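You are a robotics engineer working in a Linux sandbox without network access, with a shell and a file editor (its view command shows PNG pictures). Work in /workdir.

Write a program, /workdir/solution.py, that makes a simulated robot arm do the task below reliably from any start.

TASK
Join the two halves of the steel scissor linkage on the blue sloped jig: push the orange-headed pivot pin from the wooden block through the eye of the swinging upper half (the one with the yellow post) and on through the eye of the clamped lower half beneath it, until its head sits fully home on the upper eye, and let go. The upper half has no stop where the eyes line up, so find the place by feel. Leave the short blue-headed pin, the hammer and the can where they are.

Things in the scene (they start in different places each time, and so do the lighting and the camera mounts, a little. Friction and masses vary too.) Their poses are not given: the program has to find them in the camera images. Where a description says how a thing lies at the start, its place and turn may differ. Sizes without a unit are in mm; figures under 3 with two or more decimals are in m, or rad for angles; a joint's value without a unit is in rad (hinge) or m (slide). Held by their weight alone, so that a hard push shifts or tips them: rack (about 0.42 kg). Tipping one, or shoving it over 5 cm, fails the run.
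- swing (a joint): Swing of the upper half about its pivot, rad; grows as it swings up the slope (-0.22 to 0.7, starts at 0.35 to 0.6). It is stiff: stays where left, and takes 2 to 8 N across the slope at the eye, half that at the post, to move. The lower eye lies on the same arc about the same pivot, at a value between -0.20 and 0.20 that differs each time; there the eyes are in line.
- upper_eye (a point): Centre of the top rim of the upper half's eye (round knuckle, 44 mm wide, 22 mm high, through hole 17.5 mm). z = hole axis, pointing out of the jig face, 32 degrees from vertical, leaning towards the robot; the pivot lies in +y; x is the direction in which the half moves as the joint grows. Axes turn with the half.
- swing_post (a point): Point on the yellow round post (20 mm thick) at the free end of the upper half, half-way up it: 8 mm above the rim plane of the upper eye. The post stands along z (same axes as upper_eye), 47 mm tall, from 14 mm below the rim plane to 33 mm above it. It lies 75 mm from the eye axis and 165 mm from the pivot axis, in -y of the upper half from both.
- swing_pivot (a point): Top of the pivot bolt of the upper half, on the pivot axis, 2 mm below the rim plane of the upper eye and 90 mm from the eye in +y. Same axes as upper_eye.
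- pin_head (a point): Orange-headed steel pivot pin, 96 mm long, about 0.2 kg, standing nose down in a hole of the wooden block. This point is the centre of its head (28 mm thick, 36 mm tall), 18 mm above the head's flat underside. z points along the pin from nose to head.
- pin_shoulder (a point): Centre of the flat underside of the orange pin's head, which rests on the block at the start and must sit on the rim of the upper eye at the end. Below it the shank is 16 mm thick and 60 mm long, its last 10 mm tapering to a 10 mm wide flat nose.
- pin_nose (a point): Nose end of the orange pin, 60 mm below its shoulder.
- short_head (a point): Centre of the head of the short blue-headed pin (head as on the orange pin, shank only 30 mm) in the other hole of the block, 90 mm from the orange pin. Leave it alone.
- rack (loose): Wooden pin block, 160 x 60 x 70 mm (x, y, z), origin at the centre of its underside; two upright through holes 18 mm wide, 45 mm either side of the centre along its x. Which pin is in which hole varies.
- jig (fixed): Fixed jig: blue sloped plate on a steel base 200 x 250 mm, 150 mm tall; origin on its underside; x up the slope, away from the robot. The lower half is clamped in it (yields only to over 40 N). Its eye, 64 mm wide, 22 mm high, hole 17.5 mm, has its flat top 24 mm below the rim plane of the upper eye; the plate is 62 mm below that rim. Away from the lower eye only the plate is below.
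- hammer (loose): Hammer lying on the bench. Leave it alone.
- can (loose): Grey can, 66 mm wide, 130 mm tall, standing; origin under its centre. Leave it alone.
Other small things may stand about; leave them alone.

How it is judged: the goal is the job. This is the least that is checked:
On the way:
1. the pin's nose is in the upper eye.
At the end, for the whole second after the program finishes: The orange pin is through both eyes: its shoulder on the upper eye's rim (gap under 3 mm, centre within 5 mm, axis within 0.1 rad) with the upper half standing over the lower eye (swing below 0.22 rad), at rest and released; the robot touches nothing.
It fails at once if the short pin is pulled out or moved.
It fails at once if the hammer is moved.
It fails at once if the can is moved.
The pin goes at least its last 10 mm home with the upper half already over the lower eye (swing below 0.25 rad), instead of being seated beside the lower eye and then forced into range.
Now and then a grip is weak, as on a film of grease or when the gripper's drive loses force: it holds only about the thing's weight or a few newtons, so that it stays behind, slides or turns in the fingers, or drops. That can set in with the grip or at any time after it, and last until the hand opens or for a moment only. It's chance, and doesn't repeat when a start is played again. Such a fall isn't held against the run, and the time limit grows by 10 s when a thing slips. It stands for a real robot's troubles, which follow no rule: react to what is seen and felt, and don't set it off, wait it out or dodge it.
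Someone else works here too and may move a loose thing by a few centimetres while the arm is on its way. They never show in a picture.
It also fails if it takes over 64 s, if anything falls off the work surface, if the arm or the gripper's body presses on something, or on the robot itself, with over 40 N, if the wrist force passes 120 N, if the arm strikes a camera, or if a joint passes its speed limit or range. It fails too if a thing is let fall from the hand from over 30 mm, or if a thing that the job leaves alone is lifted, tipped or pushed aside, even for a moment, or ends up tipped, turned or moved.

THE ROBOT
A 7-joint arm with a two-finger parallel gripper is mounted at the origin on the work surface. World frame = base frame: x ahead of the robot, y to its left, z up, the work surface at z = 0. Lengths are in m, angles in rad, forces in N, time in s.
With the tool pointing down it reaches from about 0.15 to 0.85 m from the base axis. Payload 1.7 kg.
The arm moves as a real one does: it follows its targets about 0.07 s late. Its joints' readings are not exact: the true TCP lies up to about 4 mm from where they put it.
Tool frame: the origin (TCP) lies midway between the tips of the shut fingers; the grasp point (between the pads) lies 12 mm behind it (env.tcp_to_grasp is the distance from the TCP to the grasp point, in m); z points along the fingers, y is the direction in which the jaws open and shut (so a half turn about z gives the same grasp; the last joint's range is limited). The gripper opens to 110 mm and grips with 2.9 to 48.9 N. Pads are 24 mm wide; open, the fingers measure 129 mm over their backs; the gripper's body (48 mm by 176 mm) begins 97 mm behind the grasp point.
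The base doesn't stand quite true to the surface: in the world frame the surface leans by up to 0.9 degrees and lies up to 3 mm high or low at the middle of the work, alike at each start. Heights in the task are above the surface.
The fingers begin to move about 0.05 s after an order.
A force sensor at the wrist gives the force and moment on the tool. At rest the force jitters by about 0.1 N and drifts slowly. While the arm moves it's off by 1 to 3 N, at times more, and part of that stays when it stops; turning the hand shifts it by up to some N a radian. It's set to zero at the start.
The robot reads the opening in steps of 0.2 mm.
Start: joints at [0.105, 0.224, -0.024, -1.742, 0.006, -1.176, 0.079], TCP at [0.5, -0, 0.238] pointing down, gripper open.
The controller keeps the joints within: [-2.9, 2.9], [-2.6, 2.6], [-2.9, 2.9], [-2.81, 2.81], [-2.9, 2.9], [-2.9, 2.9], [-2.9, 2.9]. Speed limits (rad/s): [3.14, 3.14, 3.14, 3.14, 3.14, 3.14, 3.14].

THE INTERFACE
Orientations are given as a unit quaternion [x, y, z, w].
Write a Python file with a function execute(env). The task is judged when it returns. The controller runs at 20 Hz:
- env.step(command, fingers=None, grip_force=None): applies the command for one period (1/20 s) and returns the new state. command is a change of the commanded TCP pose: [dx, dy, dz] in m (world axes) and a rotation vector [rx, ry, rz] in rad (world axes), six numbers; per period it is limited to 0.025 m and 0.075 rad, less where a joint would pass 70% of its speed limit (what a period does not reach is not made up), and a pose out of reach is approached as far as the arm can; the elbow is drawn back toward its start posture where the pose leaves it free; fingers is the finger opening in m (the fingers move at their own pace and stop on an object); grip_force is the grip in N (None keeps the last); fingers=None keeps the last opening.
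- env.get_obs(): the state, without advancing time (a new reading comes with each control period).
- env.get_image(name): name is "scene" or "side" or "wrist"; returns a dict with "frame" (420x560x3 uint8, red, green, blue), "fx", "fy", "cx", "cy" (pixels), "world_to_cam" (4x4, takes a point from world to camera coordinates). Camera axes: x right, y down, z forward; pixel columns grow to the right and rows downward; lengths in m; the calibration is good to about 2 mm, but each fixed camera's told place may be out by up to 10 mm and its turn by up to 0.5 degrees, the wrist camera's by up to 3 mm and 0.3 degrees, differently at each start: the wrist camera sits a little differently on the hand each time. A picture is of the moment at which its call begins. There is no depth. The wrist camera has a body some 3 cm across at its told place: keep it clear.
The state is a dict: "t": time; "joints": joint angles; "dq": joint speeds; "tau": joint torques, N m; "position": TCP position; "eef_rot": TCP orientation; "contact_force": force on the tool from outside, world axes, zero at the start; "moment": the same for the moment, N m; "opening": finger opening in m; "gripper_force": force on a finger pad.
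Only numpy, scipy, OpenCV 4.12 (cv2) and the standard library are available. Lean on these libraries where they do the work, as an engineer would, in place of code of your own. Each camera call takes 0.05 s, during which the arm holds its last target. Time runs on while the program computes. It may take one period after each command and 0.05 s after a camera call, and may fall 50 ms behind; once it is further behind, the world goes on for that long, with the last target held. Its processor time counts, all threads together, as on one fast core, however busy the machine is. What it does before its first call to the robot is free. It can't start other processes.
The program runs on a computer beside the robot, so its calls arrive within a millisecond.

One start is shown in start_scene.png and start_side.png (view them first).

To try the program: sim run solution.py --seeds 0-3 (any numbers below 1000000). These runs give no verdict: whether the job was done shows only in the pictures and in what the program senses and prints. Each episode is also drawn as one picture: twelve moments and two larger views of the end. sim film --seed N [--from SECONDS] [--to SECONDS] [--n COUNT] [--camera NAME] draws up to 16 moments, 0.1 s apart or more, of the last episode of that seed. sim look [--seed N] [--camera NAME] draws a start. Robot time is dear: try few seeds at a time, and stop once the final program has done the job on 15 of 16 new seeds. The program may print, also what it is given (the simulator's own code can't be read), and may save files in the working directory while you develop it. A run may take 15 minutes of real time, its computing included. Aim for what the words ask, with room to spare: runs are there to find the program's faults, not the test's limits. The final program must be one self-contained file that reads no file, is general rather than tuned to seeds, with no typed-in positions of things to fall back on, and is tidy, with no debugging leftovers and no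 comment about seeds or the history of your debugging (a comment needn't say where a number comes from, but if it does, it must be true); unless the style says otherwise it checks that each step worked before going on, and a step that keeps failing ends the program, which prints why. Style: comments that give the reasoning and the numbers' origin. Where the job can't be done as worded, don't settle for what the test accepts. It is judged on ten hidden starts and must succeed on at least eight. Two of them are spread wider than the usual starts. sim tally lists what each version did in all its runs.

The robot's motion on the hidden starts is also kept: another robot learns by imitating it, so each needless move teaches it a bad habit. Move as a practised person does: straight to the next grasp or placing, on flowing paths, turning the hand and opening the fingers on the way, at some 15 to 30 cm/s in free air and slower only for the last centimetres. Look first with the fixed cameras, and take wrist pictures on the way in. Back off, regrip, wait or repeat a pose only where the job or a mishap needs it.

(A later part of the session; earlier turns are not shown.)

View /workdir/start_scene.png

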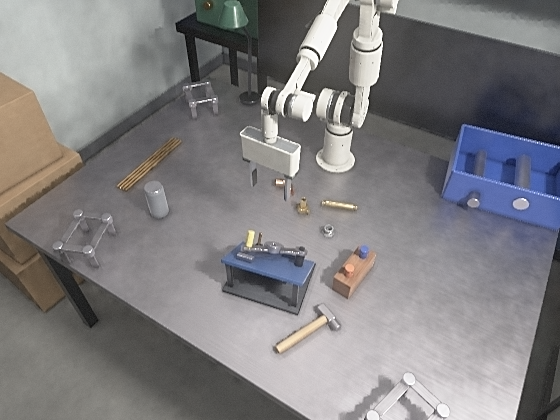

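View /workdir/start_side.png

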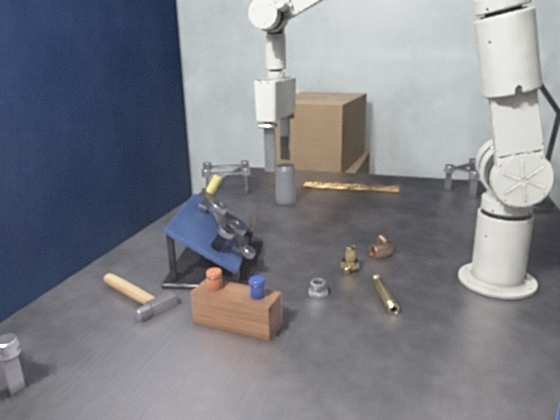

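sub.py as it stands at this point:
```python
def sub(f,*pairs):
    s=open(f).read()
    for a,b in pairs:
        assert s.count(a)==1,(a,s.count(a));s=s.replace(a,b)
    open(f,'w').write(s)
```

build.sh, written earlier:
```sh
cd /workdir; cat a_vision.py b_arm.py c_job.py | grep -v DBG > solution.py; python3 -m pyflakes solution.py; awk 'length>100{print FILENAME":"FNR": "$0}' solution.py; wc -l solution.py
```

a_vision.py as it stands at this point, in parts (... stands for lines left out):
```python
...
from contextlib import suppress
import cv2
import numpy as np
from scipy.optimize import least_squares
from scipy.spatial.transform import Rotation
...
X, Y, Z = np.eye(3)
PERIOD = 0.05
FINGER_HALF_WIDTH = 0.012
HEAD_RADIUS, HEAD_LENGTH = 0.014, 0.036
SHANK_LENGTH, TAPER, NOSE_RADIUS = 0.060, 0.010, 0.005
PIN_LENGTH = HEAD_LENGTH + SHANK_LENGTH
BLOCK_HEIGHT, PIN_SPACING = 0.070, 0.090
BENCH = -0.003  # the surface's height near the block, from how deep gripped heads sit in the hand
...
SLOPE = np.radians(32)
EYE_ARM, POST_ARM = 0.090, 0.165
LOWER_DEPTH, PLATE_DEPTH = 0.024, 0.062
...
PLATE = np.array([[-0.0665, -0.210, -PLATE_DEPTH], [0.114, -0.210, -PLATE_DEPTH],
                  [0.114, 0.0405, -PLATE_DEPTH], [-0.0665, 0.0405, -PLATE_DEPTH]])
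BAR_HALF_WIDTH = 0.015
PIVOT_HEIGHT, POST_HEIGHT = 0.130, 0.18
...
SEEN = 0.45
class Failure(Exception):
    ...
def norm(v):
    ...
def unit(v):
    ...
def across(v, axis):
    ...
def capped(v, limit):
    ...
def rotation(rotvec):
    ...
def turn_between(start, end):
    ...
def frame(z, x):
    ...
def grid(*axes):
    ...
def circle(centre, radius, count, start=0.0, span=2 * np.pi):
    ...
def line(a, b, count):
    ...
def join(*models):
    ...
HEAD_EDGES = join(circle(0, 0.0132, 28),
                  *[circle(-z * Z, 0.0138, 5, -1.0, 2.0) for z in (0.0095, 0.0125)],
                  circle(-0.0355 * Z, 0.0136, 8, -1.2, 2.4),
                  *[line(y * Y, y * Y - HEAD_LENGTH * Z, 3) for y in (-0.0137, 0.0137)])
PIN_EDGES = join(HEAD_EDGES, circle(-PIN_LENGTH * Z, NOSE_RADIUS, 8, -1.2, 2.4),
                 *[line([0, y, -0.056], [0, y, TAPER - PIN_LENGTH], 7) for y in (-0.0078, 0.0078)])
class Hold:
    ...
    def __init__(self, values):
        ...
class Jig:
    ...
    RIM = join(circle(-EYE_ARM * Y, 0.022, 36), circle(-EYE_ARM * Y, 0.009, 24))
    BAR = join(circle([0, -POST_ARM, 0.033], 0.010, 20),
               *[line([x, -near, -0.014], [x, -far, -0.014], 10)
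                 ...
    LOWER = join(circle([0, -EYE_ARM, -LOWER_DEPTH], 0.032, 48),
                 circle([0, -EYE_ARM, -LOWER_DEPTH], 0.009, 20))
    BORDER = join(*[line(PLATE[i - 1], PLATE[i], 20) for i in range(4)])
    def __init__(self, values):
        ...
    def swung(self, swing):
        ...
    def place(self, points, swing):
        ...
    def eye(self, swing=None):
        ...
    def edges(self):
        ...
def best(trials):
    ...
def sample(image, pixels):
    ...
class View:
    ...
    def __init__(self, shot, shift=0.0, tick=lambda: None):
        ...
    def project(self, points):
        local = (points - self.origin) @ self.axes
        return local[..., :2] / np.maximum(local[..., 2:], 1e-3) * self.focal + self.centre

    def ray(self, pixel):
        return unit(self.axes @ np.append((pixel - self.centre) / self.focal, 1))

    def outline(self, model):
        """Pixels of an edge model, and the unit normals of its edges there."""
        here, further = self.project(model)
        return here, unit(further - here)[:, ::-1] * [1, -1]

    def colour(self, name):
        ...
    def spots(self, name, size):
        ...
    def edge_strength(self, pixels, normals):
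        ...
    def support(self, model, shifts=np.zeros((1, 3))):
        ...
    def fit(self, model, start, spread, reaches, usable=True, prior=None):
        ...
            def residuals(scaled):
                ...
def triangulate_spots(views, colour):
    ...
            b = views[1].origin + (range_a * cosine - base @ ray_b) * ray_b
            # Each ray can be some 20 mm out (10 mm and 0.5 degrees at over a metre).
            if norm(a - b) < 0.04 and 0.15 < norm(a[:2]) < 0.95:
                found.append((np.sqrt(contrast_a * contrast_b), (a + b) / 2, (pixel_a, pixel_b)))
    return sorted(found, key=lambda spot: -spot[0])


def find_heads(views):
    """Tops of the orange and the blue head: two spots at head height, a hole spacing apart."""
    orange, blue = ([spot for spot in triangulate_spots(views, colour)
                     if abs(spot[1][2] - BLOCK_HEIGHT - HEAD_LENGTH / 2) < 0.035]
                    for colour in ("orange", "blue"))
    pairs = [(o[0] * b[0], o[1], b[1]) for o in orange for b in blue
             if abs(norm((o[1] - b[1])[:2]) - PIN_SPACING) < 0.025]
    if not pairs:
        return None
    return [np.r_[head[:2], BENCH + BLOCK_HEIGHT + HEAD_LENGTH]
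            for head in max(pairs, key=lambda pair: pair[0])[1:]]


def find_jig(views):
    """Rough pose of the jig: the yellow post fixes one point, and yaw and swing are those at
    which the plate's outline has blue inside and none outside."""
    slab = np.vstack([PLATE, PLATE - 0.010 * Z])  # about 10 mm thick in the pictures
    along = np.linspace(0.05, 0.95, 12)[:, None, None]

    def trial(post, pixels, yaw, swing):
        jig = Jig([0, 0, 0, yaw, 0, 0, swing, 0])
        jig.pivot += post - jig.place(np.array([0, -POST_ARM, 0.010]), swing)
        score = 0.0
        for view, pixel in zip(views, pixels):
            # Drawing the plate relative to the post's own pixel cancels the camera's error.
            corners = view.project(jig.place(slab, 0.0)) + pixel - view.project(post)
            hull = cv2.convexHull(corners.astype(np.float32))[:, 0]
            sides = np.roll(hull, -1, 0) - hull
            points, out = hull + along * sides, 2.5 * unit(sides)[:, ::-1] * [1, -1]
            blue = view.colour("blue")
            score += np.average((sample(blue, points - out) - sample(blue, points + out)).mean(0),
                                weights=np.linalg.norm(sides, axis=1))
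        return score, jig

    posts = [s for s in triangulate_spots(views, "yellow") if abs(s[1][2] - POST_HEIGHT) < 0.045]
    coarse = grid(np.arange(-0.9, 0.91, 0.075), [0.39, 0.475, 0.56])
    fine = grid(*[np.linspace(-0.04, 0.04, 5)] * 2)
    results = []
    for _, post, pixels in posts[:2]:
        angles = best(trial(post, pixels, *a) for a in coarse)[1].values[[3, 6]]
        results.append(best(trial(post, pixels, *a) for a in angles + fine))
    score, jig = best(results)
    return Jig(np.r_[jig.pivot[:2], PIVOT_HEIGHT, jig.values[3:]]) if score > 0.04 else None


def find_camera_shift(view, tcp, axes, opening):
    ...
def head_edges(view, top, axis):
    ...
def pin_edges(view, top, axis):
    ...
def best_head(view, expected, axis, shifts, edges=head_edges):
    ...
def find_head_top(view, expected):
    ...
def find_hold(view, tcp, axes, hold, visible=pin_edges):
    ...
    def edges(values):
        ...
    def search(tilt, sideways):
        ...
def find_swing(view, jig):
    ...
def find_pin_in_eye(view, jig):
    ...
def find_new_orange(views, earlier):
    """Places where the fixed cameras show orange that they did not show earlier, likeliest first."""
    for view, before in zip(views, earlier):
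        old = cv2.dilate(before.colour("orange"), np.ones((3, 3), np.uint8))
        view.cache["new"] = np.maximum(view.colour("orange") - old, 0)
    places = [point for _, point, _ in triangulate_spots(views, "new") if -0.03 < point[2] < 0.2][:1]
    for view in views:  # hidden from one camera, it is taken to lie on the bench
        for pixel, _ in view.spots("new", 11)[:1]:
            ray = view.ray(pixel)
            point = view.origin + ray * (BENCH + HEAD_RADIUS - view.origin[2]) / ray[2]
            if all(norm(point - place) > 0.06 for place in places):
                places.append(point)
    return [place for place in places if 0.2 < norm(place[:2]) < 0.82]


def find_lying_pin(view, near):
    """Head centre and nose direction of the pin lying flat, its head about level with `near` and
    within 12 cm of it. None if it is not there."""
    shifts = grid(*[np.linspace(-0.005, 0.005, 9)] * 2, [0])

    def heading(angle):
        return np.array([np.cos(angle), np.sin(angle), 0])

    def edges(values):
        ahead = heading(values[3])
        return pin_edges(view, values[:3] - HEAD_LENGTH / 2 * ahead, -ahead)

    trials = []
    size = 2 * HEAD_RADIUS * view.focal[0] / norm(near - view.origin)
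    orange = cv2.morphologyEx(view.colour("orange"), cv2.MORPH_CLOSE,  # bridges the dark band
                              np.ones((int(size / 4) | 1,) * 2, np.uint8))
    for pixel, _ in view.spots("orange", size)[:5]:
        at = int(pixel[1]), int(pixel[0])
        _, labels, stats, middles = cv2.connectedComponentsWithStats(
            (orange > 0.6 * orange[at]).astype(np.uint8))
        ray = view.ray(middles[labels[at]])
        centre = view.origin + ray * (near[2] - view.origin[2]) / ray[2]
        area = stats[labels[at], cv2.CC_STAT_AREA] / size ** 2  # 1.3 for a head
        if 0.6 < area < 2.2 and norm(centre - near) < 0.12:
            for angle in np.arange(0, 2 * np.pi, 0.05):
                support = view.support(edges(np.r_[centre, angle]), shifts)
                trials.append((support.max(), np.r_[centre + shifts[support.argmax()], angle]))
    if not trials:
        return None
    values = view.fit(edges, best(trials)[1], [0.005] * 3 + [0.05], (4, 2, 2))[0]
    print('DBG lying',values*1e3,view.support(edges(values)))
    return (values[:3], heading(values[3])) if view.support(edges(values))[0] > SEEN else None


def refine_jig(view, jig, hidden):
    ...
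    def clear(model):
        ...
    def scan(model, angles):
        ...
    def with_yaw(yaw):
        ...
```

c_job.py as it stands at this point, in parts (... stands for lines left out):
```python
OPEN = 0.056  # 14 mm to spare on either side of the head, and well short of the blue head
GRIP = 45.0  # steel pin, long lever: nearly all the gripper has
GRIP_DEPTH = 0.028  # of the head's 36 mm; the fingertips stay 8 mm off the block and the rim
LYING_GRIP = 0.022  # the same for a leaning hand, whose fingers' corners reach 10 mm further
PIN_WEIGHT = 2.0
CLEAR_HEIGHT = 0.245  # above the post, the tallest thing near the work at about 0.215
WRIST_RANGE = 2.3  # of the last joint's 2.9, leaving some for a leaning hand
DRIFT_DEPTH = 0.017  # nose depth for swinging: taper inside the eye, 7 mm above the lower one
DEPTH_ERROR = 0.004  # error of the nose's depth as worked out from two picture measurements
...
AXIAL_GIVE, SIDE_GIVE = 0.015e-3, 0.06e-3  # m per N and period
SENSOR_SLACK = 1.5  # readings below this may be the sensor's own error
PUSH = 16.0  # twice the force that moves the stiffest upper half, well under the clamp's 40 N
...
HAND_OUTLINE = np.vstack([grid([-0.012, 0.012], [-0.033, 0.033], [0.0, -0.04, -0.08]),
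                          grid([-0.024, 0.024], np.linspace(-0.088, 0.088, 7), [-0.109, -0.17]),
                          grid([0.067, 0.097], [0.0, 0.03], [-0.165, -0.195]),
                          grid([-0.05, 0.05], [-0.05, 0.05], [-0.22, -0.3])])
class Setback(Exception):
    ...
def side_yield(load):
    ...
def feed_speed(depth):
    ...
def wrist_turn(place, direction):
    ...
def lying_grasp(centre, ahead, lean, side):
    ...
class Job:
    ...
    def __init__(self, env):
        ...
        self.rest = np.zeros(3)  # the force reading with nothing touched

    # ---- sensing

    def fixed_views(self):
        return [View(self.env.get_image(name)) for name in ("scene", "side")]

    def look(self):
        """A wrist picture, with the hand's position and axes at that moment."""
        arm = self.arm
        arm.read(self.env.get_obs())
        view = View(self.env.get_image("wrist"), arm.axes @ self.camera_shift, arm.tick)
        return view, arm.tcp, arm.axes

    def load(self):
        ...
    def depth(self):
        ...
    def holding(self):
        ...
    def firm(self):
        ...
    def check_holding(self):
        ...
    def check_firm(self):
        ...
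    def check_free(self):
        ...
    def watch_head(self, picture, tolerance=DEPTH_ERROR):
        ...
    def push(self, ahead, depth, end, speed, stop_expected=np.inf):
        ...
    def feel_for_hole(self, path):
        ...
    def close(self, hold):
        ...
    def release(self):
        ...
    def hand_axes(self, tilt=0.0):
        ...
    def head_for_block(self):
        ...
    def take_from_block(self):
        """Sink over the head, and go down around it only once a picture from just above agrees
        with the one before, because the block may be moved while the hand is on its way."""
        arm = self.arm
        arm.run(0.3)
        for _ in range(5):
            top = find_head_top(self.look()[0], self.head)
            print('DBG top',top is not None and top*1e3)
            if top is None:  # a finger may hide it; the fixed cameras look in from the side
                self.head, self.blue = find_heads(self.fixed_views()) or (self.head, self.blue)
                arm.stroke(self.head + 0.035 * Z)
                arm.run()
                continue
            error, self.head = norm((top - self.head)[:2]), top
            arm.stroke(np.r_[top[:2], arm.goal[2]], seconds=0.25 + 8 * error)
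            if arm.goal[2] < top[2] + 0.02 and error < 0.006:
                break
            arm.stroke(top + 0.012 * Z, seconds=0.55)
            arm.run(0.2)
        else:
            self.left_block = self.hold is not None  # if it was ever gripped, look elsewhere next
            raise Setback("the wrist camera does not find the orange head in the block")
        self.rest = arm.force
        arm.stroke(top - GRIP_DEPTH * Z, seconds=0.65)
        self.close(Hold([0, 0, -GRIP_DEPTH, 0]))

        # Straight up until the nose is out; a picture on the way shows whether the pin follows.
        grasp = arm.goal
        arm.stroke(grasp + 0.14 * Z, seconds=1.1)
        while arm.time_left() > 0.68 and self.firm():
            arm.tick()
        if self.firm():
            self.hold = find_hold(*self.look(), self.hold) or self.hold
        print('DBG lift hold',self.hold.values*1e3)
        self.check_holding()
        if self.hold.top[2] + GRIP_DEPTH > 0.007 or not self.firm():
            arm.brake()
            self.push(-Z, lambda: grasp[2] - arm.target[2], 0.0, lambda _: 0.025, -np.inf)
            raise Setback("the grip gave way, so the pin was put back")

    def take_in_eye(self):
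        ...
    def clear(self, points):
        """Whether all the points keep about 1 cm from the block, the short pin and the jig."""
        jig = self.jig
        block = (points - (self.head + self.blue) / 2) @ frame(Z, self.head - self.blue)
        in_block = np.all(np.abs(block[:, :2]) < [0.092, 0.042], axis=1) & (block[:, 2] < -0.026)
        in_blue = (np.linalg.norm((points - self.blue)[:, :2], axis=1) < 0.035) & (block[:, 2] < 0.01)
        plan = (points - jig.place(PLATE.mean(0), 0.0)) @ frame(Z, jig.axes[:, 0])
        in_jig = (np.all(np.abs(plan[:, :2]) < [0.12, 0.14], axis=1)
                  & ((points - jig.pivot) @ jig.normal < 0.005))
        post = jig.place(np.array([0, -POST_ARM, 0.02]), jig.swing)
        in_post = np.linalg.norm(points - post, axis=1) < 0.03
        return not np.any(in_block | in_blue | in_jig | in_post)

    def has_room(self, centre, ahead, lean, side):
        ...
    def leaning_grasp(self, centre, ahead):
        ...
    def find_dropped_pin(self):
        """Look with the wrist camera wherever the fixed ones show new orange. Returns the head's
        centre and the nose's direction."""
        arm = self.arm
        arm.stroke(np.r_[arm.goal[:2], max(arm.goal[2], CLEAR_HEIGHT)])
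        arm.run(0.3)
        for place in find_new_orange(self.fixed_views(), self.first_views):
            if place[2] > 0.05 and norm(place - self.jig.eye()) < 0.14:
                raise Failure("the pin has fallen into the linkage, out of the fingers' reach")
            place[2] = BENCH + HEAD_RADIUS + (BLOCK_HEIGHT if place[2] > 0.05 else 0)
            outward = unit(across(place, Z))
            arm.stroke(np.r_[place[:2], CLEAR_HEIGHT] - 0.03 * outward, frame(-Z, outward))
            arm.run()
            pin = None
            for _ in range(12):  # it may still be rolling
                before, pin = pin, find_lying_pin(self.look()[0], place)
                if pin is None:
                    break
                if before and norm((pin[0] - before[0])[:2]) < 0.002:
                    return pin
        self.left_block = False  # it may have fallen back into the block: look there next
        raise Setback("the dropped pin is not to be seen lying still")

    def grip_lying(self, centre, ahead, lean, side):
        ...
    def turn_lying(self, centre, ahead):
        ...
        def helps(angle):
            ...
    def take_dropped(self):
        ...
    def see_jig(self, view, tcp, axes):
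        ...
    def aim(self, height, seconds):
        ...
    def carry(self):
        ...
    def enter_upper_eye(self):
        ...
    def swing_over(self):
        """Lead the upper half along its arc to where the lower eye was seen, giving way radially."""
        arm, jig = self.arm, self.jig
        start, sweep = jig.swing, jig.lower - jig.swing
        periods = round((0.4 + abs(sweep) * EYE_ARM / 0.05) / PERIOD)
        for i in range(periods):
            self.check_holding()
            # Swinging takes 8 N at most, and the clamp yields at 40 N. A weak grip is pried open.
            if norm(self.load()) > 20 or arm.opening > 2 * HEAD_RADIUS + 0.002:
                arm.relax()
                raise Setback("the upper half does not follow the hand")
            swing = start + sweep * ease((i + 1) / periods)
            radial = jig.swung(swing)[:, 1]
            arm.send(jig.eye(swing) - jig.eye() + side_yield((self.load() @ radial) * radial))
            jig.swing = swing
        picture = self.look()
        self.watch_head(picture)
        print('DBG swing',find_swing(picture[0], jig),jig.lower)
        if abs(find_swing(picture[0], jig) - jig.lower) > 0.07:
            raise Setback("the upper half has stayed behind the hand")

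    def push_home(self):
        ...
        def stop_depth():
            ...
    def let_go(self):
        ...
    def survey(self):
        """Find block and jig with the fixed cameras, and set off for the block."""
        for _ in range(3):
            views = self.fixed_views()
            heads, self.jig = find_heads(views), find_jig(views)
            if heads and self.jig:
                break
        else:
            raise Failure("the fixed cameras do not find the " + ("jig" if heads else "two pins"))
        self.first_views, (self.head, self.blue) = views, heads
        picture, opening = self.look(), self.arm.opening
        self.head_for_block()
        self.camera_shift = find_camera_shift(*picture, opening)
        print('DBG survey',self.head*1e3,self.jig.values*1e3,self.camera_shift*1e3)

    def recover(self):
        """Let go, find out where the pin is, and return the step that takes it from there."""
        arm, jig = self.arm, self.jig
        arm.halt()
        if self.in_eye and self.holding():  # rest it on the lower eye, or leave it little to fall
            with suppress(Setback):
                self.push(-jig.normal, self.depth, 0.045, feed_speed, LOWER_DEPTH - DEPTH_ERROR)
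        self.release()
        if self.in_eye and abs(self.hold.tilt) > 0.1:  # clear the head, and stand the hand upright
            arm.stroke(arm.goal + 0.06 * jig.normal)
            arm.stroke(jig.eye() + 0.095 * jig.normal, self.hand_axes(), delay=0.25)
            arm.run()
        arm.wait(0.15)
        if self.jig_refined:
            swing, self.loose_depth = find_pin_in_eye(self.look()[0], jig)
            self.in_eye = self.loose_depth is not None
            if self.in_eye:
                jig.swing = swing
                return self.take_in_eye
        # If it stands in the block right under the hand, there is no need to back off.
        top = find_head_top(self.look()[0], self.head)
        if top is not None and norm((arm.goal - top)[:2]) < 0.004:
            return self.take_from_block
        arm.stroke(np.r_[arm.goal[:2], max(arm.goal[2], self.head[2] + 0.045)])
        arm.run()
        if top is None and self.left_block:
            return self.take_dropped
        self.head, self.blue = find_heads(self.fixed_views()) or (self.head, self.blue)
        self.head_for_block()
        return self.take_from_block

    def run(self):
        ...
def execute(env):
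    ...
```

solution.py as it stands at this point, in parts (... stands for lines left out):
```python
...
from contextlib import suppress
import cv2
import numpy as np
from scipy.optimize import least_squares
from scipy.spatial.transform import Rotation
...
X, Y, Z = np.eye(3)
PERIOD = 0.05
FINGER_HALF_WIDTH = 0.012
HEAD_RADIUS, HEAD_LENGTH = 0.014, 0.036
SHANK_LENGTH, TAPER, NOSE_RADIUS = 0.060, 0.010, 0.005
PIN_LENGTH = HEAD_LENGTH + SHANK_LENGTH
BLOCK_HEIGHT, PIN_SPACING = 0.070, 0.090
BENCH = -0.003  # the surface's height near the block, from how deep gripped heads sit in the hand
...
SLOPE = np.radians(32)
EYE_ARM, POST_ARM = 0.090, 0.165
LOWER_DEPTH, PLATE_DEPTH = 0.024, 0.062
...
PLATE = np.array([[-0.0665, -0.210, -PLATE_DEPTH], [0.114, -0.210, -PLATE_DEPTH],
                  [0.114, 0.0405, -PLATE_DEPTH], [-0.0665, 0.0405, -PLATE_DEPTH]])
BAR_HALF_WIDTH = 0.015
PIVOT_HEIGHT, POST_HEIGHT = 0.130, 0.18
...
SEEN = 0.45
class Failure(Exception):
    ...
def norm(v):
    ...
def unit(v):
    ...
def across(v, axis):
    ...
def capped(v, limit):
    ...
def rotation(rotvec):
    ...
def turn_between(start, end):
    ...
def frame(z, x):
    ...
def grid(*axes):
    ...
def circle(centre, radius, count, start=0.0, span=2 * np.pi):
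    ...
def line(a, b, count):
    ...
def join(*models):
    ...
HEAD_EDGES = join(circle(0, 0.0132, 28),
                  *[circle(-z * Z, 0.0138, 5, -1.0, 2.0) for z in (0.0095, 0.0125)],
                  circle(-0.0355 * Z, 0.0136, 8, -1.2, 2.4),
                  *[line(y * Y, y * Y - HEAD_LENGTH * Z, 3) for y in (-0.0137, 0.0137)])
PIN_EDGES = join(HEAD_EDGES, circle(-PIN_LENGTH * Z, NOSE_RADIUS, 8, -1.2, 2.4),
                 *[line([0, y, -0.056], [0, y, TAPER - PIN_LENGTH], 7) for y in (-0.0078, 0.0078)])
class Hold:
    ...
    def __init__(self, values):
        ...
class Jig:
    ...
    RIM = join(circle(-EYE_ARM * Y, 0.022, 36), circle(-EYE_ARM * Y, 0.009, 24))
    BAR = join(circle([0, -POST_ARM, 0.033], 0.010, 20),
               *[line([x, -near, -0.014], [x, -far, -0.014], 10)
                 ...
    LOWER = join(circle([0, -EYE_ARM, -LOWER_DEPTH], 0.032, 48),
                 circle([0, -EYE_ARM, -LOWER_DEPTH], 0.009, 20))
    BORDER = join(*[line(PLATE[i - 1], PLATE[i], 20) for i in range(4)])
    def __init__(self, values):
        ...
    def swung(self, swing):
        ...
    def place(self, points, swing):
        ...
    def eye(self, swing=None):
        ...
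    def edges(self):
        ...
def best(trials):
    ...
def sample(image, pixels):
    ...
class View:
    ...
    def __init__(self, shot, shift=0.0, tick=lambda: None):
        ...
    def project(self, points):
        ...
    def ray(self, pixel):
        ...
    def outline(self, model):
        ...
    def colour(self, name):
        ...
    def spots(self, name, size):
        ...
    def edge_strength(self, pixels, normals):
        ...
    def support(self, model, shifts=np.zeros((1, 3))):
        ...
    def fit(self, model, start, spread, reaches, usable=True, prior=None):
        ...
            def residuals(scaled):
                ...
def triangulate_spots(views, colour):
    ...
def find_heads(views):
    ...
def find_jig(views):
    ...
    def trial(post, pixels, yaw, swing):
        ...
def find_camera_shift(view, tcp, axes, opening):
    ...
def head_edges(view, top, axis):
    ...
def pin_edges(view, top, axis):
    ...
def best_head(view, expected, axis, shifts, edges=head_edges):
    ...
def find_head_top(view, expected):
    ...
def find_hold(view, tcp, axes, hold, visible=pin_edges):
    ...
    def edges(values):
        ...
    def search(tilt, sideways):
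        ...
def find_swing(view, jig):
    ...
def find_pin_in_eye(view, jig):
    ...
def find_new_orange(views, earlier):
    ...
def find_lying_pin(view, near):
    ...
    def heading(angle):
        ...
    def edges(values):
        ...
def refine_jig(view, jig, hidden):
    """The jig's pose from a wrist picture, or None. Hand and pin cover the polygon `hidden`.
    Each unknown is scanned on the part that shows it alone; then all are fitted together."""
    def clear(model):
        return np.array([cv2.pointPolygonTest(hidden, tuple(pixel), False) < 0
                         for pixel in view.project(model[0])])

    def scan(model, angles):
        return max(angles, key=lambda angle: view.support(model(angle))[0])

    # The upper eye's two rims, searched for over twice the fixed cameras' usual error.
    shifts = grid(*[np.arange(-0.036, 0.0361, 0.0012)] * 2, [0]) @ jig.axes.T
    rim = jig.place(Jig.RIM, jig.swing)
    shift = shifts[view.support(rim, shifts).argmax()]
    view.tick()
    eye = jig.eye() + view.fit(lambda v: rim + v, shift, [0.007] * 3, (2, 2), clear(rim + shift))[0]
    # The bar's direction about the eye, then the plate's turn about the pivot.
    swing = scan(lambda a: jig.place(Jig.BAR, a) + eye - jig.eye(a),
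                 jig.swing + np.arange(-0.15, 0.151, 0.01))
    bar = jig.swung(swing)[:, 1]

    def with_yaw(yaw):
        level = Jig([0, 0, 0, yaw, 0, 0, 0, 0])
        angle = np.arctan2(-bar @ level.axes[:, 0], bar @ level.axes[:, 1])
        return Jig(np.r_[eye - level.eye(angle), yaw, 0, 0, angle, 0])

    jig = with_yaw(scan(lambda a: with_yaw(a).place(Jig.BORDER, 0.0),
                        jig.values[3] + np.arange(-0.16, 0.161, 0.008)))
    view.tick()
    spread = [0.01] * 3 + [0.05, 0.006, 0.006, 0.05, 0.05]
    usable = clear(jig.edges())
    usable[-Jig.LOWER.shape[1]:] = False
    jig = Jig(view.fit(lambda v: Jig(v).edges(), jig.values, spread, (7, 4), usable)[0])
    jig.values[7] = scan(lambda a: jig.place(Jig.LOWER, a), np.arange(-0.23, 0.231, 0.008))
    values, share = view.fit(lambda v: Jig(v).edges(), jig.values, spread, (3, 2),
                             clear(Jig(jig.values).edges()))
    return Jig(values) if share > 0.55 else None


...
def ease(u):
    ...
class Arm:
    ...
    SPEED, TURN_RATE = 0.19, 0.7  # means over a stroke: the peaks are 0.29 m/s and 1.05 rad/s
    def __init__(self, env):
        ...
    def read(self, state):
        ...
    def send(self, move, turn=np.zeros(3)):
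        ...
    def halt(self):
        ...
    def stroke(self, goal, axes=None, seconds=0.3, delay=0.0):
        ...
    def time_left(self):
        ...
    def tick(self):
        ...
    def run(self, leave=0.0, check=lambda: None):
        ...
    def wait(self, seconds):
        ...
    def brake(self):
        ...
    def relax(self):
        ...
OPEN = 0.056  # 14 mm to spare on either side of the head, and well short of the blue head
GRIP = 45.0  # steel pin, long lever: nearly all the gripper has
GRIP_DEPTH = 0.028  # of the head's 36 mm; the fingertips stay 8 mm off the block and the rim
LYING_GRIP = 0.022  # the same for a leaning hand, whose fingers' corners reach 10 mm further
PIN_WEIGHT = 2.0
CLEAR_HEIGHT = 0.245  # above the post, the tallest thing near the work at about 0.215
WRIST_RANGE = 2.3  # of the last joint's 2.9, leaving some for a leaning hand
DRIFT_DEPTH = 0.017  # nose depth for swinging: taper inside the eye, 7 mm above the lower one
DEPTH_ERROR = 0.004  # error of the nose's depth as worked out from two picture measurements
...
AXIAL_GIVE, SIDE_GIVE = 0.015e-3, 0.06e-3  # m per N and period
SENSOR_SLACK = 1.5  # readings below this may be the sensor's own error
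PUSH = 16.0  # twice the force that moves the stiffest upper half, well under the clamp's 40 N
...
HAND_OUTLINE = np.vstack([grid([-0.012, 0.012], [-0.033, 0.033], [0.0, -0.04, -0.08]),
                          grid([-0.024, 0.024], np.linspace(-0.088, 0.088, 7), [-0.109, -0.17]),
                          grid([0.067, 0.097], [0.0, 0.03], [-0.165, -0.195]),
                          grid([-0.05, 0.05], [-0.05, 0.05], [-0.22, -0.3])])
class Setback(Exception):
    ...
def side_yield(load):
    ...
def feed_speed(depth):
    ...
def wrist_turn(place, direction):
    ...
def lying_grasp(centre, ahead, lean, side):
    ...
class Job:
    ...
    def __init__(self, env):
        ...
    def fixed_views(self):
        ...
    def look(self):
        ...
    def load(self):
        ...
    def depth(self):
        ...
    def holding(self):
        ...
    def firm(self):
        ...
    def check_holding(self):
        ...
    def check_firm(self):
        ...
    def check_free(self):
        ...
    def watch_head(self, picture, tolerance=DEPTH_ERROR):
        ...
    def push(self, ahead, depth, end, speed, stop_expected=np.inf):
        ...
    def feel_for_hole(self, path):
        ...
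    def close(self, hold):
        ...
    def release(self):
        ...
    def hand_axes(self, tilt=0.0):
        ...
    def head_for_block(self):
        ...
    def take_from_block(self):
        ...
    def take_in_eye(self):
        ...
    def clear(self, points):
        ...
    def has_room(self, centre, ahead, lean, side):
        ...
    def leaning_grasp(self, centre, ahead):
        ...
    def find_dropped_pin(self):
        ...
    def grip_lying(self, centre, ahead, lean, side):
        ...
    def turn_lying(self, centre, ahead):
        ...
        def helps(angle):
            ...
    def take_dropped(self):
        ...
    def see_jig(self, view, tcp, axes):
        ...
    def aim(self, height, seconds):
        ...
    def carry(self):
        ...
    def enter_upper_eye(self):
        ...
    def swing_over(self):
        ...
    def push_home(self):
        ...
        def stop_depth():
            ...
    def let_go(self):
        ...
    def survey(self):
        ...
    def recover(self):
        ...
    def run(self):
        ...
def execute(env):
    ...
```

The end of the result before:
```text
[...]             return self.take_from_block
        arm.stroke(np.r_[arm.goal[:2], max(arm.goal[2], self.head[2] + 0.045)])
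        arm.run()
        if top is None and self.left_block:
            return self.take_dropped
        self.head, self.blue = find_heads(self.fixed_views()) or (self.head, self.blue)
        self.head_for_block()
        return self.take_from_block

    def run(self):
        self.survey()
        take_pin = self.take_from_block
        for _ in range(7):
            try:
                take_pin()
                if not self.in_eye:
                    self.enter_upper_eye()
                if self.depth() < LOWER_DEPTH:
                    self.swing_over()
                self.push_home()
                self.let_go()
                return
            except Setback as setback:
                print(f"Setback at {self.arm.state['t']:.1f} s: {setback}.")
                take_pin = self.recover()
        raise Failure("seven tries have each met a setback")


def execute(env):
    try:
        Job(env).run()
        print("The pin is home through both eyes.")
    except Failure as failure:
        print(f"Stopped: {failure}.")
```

```bash
cd /workdir; python3 - <<'E'
from sub import sub
s=open('a_vision.py').read()
a=s.index('def find_heads');b=s.index('    pairs = [')
s=s[:a]+'''def spots_at(views, colour, height):
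    """Like triangulate_spots, for things at about a known height; then one view is enough."""
    if len(views) == 2:
        return [spot for spot in triangulate_spots(views, colour) if abs(spot[1][2] - height) < 0.04]
    spots = [(contrast, views[0].at_height(pixel, height), (pixel,))
             for pixel, contrast in views[0].spots(colour, 11)]
    return [spot for spot in spots if 0.15 < norm(spot[1][:2]) < 0.95]


def with_any(find, views):
    """Run a search on both fixed views, then on each alone, as the hand may block one."""
    return find(views) or find(views[:1]) or find(views[1:])


def find_heads(views):
    """Tops of the orange and the blue head: two spots at head height, a hole spacing apart."""
    orange, blue = (spots_at(views, colour, BENCH + BLOCK_HEIGHT + HEAD_LENGTH / 2)
                    for colour in ("orange", "blue"))
'''+s[b:]
a=s.index('    """Places where the fixed');b=s.index('def find_lying_pin')
s=s[:a]+'''    """Places where the fixed cameras show orange that was not there earlier, likeliest first."""
    for view, before in zip(views, earlier):
        old = cv2.dilate(before.colour("orange"), np.ones((3, 3), np.uint8))
        view.cache["new"] = np.maximum(view.colour("orange") - old, 0)
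    places = [spot[1] for spot in triangulate_spots(views, "new") if -0.03 < spot[1][2] < 0.2][:1]
    for view in views:  # hidden from one camera, it is taken to lie on the bench
        for _, point, _ in spots_at([view], "new", BENCH + HEAD_RADIUS)[:1]:
            if all(norm(point - place) > 0.06 for place in places):
                places.append(point)
    return [place for place in places if 0.2 < norm(place[:2]) < 0.82]


'''+s[b:]
open('a_vision.py','w').write(s)
sub('a_vision.py',('''    def outline(self''','''    def at_height(self, pixel, height):
        ray = self.ray(pixel)
        return self.origin + ray * (height - self.origin[2]) / ray[2]

    def outline(self'''),
('''        ray = view.ray(middles[labels[at]])
        centre = view.origin + ray * (near[2] - view.origin[2]) / ray[2]
''','''        centre = view.at_height(middles[labels[at]], near[2])
'''),
('''    posts = [s for s in triangulate_spots(views, "yellow") if abs(s[1][2] - POST_HEIGHT) < 0.045]
''',''),("in posts[:2]:",'in spots_at(views, "yellow", POST_HEIGHT)[:2]:'),
("        return score, jig\n","        return score / len(views), jig\n"),
("[spot for spot in triangulate_spots(views, colour) if abs(spot[1][2] - height) < 0.04]","[s for s in triangulate_spots(views, colour) if abs(s[1][2] - height) < 0.04]"),
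("    return Jig(np.r_[jig.pivot[:2], PIVOT_HEIGHT, jig.values[3:]]) if score > 0.04","    print('DBG jigscore',[round(float(r[0]),3) for r in results],end=' ')\n    return Jig(np.r_[jig.pivot[:2], PIVOT_HEIGHT, jig.values[3:]]) if score > 0.03"))
s=open('c_job.py').read()
s=s.replace("self.head, self.blue = find_heads(self.fixed_views()) or (self.head, self.blue)","self.see_block()")
open('c_job.py','w').write(s)
sub('c_job.py',("    def look(self):",'''    def see_block(self):
        self.head, self.blue = with_any(find_heads, self.fixed_views()) or (self.head, self.blue)

    def look(self):'''),("find_heads(views), find_jig(views)","with_any(find_heads, views), with_any(find_jig, views)"),
("(np.linalg.norm((points - self.blue)[:, :2], axis=1) < 0.035)","(np.hypot(*(points - self.blue).T[:2]) < 0.035)"),
("to where the lower eye was seen, giving way radially.","to where the lower eye was seen, yielding radially."),
('''        """Sink over the head, and go down''','''        """Sink over the head, and go down'''),
('''        arm.run(0.3)
        for _ in range(5):''','''        self.left_block = False
        arm.run(0.3)
        for _ in range(5):'''))
E
python3 - <<'E'
from a_vision import *
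import pickle
np.set_printoptions(precision=0,suppress=True,linewidth=200)
Q=lambda o:Rotation.from_quat(o['eef_rot']).as_matrix()
hid=np.float32([[190,255],[230,225],[270,225],[300,255],[320,420],[90,420]])
for i in list(range(12))+[1012,1013]:
    S,L=pickle.load(open(f'd/r{i}.pkl','rb'));V=[View(S[k][2]) for k in(0,1)]
    W=[s for s in S if s[0]=='wrist' and Q(s[1])[2,2]>-.95][:2]
    h0=find_heads(V)[0];ref=None
    for vs in(V,V[:1],V[1:]):
        print(i,end=' ');j=j0=find_jig(vs);h=find_heads(vs);ok=[]
        if j:
            for w in W: r=refine_jig(View(w[2]),j,hid);ok.append(r is not None);j=r or j
            ref=ref or j
            print('coarse err',(j0.eye()-ref.eye())*1e3,(j0.values-ref.values)[[3,6]]*1e3,ok,'fine',(j.eye()-ref.eye())*1e3,round(j.lower-ref.lower,3),end=' ')
        print('head',h and (h[0]-h0)*1e3)
E
sh build.sh
```

```text
0 DBG jigscore [0.063, 0.005] coarse err [-3.  3. -4.] [ 51. -44.] [True, True] fine [0. 0. 0.] 0.0 head [0. 0. 0.]
0 DBG jigscore [0.075, 0.007] coarse err [-19.  -9.  -4.] [ 11. -44.] [True, True] fine [0. 0. 0.] -0.0 head [-5. -2.  0.]
0 DBG jigscore [0.05, 0.001] coarse err [-8. 34. -6.] [161. -89.] [True, True] fine [ 0.  0. -0.] -0.0 head [  9. -14.   0.]
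1 DBG jigscore [0.048] coarse err [-1. -4. -3.] [110. -42.] [True, True] fine [0. 0. 0.] 0.0 head [0. 0. 0.]
1 DBG jigscore [0.054, 0.007] coarse err [16. 10. -6.] [ -20. -102.] [True, True] fine [-0. -0.  0.] 0.0 head [4. 3. 0.]
1 DBG jigscore [0.052, 0.001] coarse err [-14.  37.  -6.] [ 165. -102.] [True, True] fine [-0. -0. -0.] 0.0 head [  1. -32.   0.]
2 DBG jigscore [0.071] coarse err [ 7. 18. -0.] [4. 8.] [True, True] fine [0. 0. 0.] 0.0 head [0. 0. 0.]
2 DBG jigscore [0.082, 0.009] coarse err [ 6. 16. -3.] [ 24. -52.] [True, True] fine [-0.  0.  0.] 0.0 head [-6.  0.  0.]
2 DBG jigscore [0.066, 0.0] coarse err [ 9. 15. -0.] [4. 8.] [True, True] fine [-0.  0.  0.] 0.0 head [ 13. -28.   0.]
3 DBG jigscore [0.069] coarse err [ 8.  3. -5.] [ -1. -51.] [True, True] fine [0. 0. 0.] 0.0 head [0. 0. 0.]
3 DBG jigscore [0.076, 0.0] coarse err [ 9.  3. -6.] [-21. -71.] [True, True] fine [-0.  0.  0.] 0.0 head [15.  5.  0.]
3 DBG jigscore [0.076, 0.007] coarse err [ 7. -0. -3.] [ -6. -11.] [True, True] fine [-0.  0.  0.] 0.0 head [-8. 14.  0.]
4 DBG jigscore [0.075] coarse err [-3.  1.  1.] [-8.  2.] [True, True] fine [0. 0. 0.] 0.0 head [0. 0. 0.]
4 DBG jigscore [0.081, 0.0] coarse err [-11.  -7.  -3.] [ 12. -83.] [True, True] fine [-0.  0.  0.] -0.0 head [-5. -0.  0.]
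4 DBG jigscore [0.08, 0.002] coarse err [-2. 12.  1.] [-3.  7.] [True, True] fine [-0.  0.  0.] 0.0 head [ 10. -23.   0.]
5 DBG jigscore [0.066] coarse err [ 6. -5.  3.] [ 8. 10.] [True, True] fine [0. 0. 0.] 0.0 head [0. 0. 0.]
5 DBG jigscore [0.081, 0.0] coarse err [ 6. -8.  2.] [-52. -30.] [True, True] fine [-0.  0.  0.] -0.0 head [ 3. -2.  0.]
5 DBG jigscore [0.054, 0.001] coarse err [-0. 12.  2.] [ 83. -10.] [True, True] fine [-0.  0.  0.] 0.0 head [-8. 23.  0.]
6 DBG jigscore [0.064] coarse err [ 7. -2. -1.] [-3. 13.] [True, True] fine [0. 0. 0.] 0.0 head [0. 0. 0.]
6 DBG jigscore [0.076, 0.001] coarse err [ 8. -3. -5.] [ 17. -67.] [True, True] fine [-0. -0.  0.] 0.0 head [-7.  2.  0.]
6 DBG jigscore [0.048, 0.009] coarse err [ 26. -50.   1.] [-43.  58.] [False, False] fine [ 26. -50.   1.] 0.05 head [  7. -37.   0.]
7 DBG jigscore [0.065, 0.037] coarse err [-2. 11. -4.] [22. -4.] [True, True] fine [0. 0. 0.] 0.0 head [0. 0. 0.]
7 DBG jigscore [0.08, 0.007] coarse err [-12.   3.  -6.] [  2. -44.] [True, True] fine [ 0.  0. -0.] -0.0 head [-10.  -1.   0.]
7 DBG jigscore [0.051, 0.001] coarse err [ 14. -40.  -2.] [-13.  41.] [True, True] fine [ 0. -0. -0.] -0.0 head [-12.  18.   0.]
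8 DBG jigscore [0.046, 0.016] coarse err [ -4. -18.  -0.] [-36.  11.] [True, True] fine [0. 0. 0.] 0.0 head [0. 0. 0.]
8 DBG jigscore [0.068, 0.001] coarse err [14. -2. -2.] [ 19. -34.] [True, True] fine [ 0.  0. -0.] 0.0 head [7. 8. 0.]
8 DBG jigscore [0.002, 0.002] head [  4. -41.   0.]
9 DBG jigscore [0.068, 0.011] coarse err [ 2. 10. -1.] [-8. 15.] [True, True] fine [0. 0. 0.] 0.0 head [0. 0. 0.]
9 DBG jigscore [0.084, -0.002] coarse err [ 7. 14. -3.] [ 12. -25.] [True, True] fine [ 0.  0. -0.] 0.0 head [-2. -0.  0.]
9 DBG jigscore [0.063, 0.001] coarse err [-8. 54. -2.] [32. -5.] [False, False] fine [-8. 54. -2.] -0.029 head [ 3. -7.  0.]
10 DBG jigscore [0.073] coarse err [ 2.  7. -0.] [-6. 14.] [True, True] fine [0. 0. 0.] 0.0 head [0. 0. 0.]
10 DBG jigscore [0.077, 0.007] coarse err [ 6. 12. -1.] [14. -6.] [True, True] fine [ 0. -0. -0.] -0.0 head [4. 4. 0.]
10 DBG jigscore [0.064, 0.001] coarse err [-10.  51.  -1.] [49. -6.] [False, False] fine [-10.  51.  -1.] -0.169 head [  5. -27.   0.]
11 DBG jigscore [0.072] coarse err [10.  1.  1.] [ 13. -10.] [True, True] fine [0. 0. 0.] 0.0 head [0. 0. 0.]
11 DBG jigscore [0.082, 0.0] coarse err [ -3. -12.  -0.] [ 13. -30.] [True, True] fine [ 0. -0. -0.] -0.0 head [-13.  -1.   0.]
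11 DBG jigscore [0.059, 0.001] coarse err [ 19. -36.   1.] [48. 10.] [True, True] fine [ 0. -0. -0.] -0.0 head [ 15. -32.   0.]
1012 DBG jigscore [0.073, 0.023] coarse err [13.  3. -3.] [11. -4.] [True, True] fine [0. 0. 0.] 0.0 head [0. 0. 0.]
1012 DBG jigscore [0.07, 0.002] coarse err [ 5. -3. -2.] [-4. 16.] [True, True] fine [ 0.  0. -0.] -0.0 head [-2.  1.  0.]
1012 DBG jigscore [0.072, 0.001] coarse err [ 27. -28.  -2.] [-24.  16.] [True, True] fine [ 0. -0. -0.] -0.001 head [  8. -20.   0.]
1013 DBG jigscore [0.053, 0.022] coarse err [ 6.  5. -4.] [ 23. -55.] [True, True] fine [0. 0. 0.] 0.0 head [0. 0. 0.]
1013 DBG jigscore [0.077, -0.0] coarse err [-4. -4. -4.] [  3. -55.] [True, True] fine [ 0. -0. -0.] -0.0 head [-7.  3.  0.]
1013 DBG jigscore [0.047, 0.0] coarse err [ 2.  6. -6.] [ 188. -100.] [True, True] fine [ 0.  0. -0.] 0.0 head [  9. -32.   0.]
1185 solution.py
```

```bash
cd /workdir; sed -i 's/np.arange(-0.16, 0.161, 0.008)/np.arange(-0.24, 0.241, 0.008)/' a_vision.py; sh build.sh; sed -n '1,/^# -* the job/p' solution.py | grep -n -E '#|"""' | cut -c1-120 | head -120; sim run solution.py --seeds 100-107
```

```text
1185 solution.py
1:"""Pin the two halves of the scissor linkage together.
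9:"""
17:cv2.setNumThreads(1)  # processor time counts over all threads, so more of them gain nothing
27:BENCH = -0.003  # the surface's height near the block, from how deep gripped heads sit in the hand
29:# The face frame has its origin on the pivot axis in the upper eye's rim plane, x up the slope
30:# and z out of the face.
34:# Measured in wrist pictures: the plate's corners in the face frame, the bar's half width, and
35:# the heights of the face frame and of the post's middle (at a middling start swing).
41:# Edge support (see View.support) from which the pin counts as seen. In wrist pictures it scores
42:# about 0.6; wood grain and the block's corners score up to about 0.4.
47:    """A step cannot be done; the message says why."""
50:# ---------------------------------------------------------------------------------- geometry
61:    """The part of v at right angles to a unit axis."""
78:    """Axes with the given z, and x as near to the given one as that allows."""
87:# An edge model is an array (2, n, 3): n points, and the same points a tiny step further along
88:# their edges, from which the edges' directions in a picture follow.
105:# The pin with its top at the origin, z towards the head and the camera on the +x side. The radii
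106:# and the band's place are measured in wrist pictures: facets and chamfers take a little off.
116:    """Where the pin is in the hand, in tool axes: the top of its head, and its tilt about the
117:    jaws' direction, the only way it can turn between two flat pads."""
127:    """Pose of the linkage: pivot (3 numbers), yaw, lean (2), swing, and the lower eye's swing."""
146:        """Axes of the upper half at this swing."""
160:# ---------------------------------------------------------------------------------- pictures
163:    """The (score, result) pair with the highest score."""
168:    """Bilinear values at pixels (..., n, 2); zero outside the picture."""
175:    """One picture with its camera. `tick` is called between the longer computations, so that
176:    the arm can keep moving while the picture is worked on."""
180:        self.total = sum(self.rgb) + 30  # the 30 keeps noise in dark areas from reading as colour
200:        """Pixels of an edge model, and the unit normals of its edges there."""
205:        """How strongly each pixel has the colour, whatever its brightness. The weights set
206:        orange apart from wood and cardboard, and yellow from brass."""
221:        """Patches of a colour about `size` pixels wide as (pixel, contrast), strongest first."""
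231:        """Change of log brightness and of hue across the given edges, less that along them."""
245:        """How well the picture bears out the model at each shift, 0 to 1. Strength saturates,
246:        so a few glints cannot outvote a faint but complete outline."""
252:        """Pull model(values) onto the nearest edges, searched within each reach (pixels) in turn.
254:        of the usable points that end within a pixel of an edge."""
264:            # A parabola through the peak and its neighbours places the edge between samples.
275:                # A Cauchy loss on the edges only: wrong matches lose their pull, the prior not.
285:    """Small patches of a colour that both fixed cameras see within the arm's reach, as
286:    (contrast, point, pixels), strongest first."""
297:            # Each ray can be some 20 mm out (10 mm and 0.5 degrees at over a metre).
304:    """Like triangulate_spots, for things at about a known height; then one view is enough."""
313:    """Run a search on both fixed views, then on each alone, as the hand may block one."""
318:    """Tops of the orange and the blue head: two spots at head height, a hole spacing apart."""
330:    """Rough pose of the jig: the yellow post fixes one point, and yaw and swing are those at
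331:    which the plate's outline has blue inside and none outside."""
332:    slab = np.vstack([PLATE, PLATE - 0.010 * Z])  # about 10 mm thick in the pictures
340:            # Drawing the plate relative to the post's own pixel cancels the camera's error.
361:    """Error of the wrist camera's told place, in tool axes, from where it sees the fingers."""
362:    # Measured in wrist pictures: the pad's half width, its two ends and its thickness.
376:    sideways = np.linspace(-0.0042, 0.0042, 15)  # 3 mm plus 0.3 degrees at the fingers' range
384:    """The edges of the head that face this camera: top rim, dark band, bottom rim and flanks."""
389:    """The head's edges, and those of the shank's far part and the nose."""
394:    """(support, top) of the likeliest place of the orange head among expected + shifts."""
395:    # In glare the top is no more orange than the wood, so colour only rules places out.
406:    """Top of the orange head standing in the block, within 55 mm of the expected place, or None."""
417:    """The pin's place in the fingers, looked for about the last one known, or None."""
430:    if support < SEEN:  # sliding alone does not explain the picture, so it may have turned too
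437:    """The upper half's present swing, from its bar and post."""
443:    """The present swing, and how deep the nose is below the rim (None if no pin is in the eye)."""
446:    # A pin that is only part of the way in leans down the slope, by up to about 0.2 rad.
456:    """Places where the fixed cameras show orange that was not there earlier, likeliest first."""
461:    for view in views:  # hidden from one camera, it is taken to lie on the bench
469:    """Head centre and nose direction of the pin lying flat, its head about level with `near` and
470:    within 12 cm of it. None if it is not there."""
482:    orange = cv2.morphologyEx(view.colour("orange"), cv2.MORPH_CLOSE,  # bridges the dark band
489:        area = stats[labels[at], cv2.CC_STAT_AREA] / size ** 2  # 1.3 for a head
501:    """The jig's pose from a wrist picture, or None. Hand and pin cover the polygon `hidden`.
502:    Each unknown is scanned on the part that shows it alone; then all are fitted together."""
510:    # The upper eye's two rims, searched for over twice the fixed cameras' usual error.
516:    # The bar's direction about the eye, then the plate's turn about the pivot.
539:# ---------------------------------------------------------------------------------- the arm
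542:    """Share of a stroke done at share u of its time; the peak speed is 1.5 times the mean."""
548:    """Moves the TCP as a sum of smooth strokes. Strokes that overlap in time round off corners,
549:    and a correction from a picture is one more stroke, so the hand need not stop for it."""
551:    SPEED, TURN_RATE = 0.19, 0.7  # means over a stroke: the peaks are 0.29 m/s and 1.05 rad/s
556:        self.target, self.target_axes = self.tcp.copy(), self.axes.copy()  # commanded so far
557:        self.goal, self.goal_axes = self.tcp.copy(), self.axes.copy()  # after all the strokes
560:        self.move = np.zeros(3)  # the last period's
581:        """Add a stroke from the present goal to a new one. Returns its duration."""
594:        """One period along the strokes."""
595:        # The controller drops whatever would take a joint past 2.2 rad/s; slow down before that.
606:        """Follow the strokes until `leave` seconds of them remain, calling `check` each period."""
616:        """Give up the strokes and coast to a stop."""
622:        """Give up the strokes and pull the target back to where the hand has really got to."""
627:# ---------------------------------------------------------------------------------- the job
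seed 100: ran (15.75 s)
  peaks (forces smoothed over 0.04 s; joint_speed as a share of its limit): {'wrist_N': 20.69, 'joint_speed': 0.3}
  printed:
    The pin is home through both eyes.
seed 101: ran (16.36 s, 0.06 s of it while the program computed)
  peaks (forces smoothed over 0.04 s; joint_speed as a share of its limit): {'wrist_N': 21.86, 'joint_speed': 0.28}
  printed:
    The pin is home through both eyes.
seed 102: ran (15.5 s)
  peaks (forces smoothed over 0.04 s; joint_speed as a share of its limit): {'wrist_N': 23.63, 'joint_speed': 0.33}
  printed:
    The pin is home through both eyes.
seed 103: ran (14.45 s)
  peaks (forces smoothed over 0.04 s; joint_speed as a share of its limit): {'wrist_N': 16.77, 'joint_speed': 0.37}
  printed:
    The pin is home through both eyes.
seed 104: ran (15.15 s)
  peaks (forces smoothed over 0.04 s; joint_speed as a share of its limit): {'wrist_N': 12.01, 'joint_speed': 0.38}
  printed:
    The pin is home through both eyes.
seed 105: ran (16.05 s)
  peaks (forces smoothed over 0.04 s; joint_speed as a share of its limit): {'wrist_N': 16.57, 'joint_speed': 0.41}
  printed:
    Setback at 3.7 s: the grip gave way, so the pin was put back.
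    The pin is home through both eyes.
seed 106: ran (15.05 s)
  peaks (forces smoothed over 0.04 s; joint_speed as a share of its limit): {'wrist_N': 32.94, 'joint_speed': 0.64}
  printed:
    The pin is home through both eyes.
seed 107: ran (15.25 s)
  peaks (forces smoothed over 0.04 s; joint_speed as a share of its limit): {'wrist_N': 15.79, 'joint_speed': 0.35}
  printed:
    The pin is home through both eyes.
seed 100 drawn, picture: /workdir/pics/film_54_100.png
seed 101 drawn, picture: /workdir/pics/film_54_101.png
seed 102 drawn, picture: /workdir/pics/film_54_102.png
seed 103 drawn, picture: /workdir/pics/film_54_103.png
seed 104 drawn, picture: /workdir/pics/film_54_104.png
seed 105 drawn, picture: /workdir/pics/film_54_105.png
seed 106 drawn, picture: /workdir/pics/film_54_106.png
seed 107 drawn, picture: /workdir/pics/film_54_107.png
8 run
```

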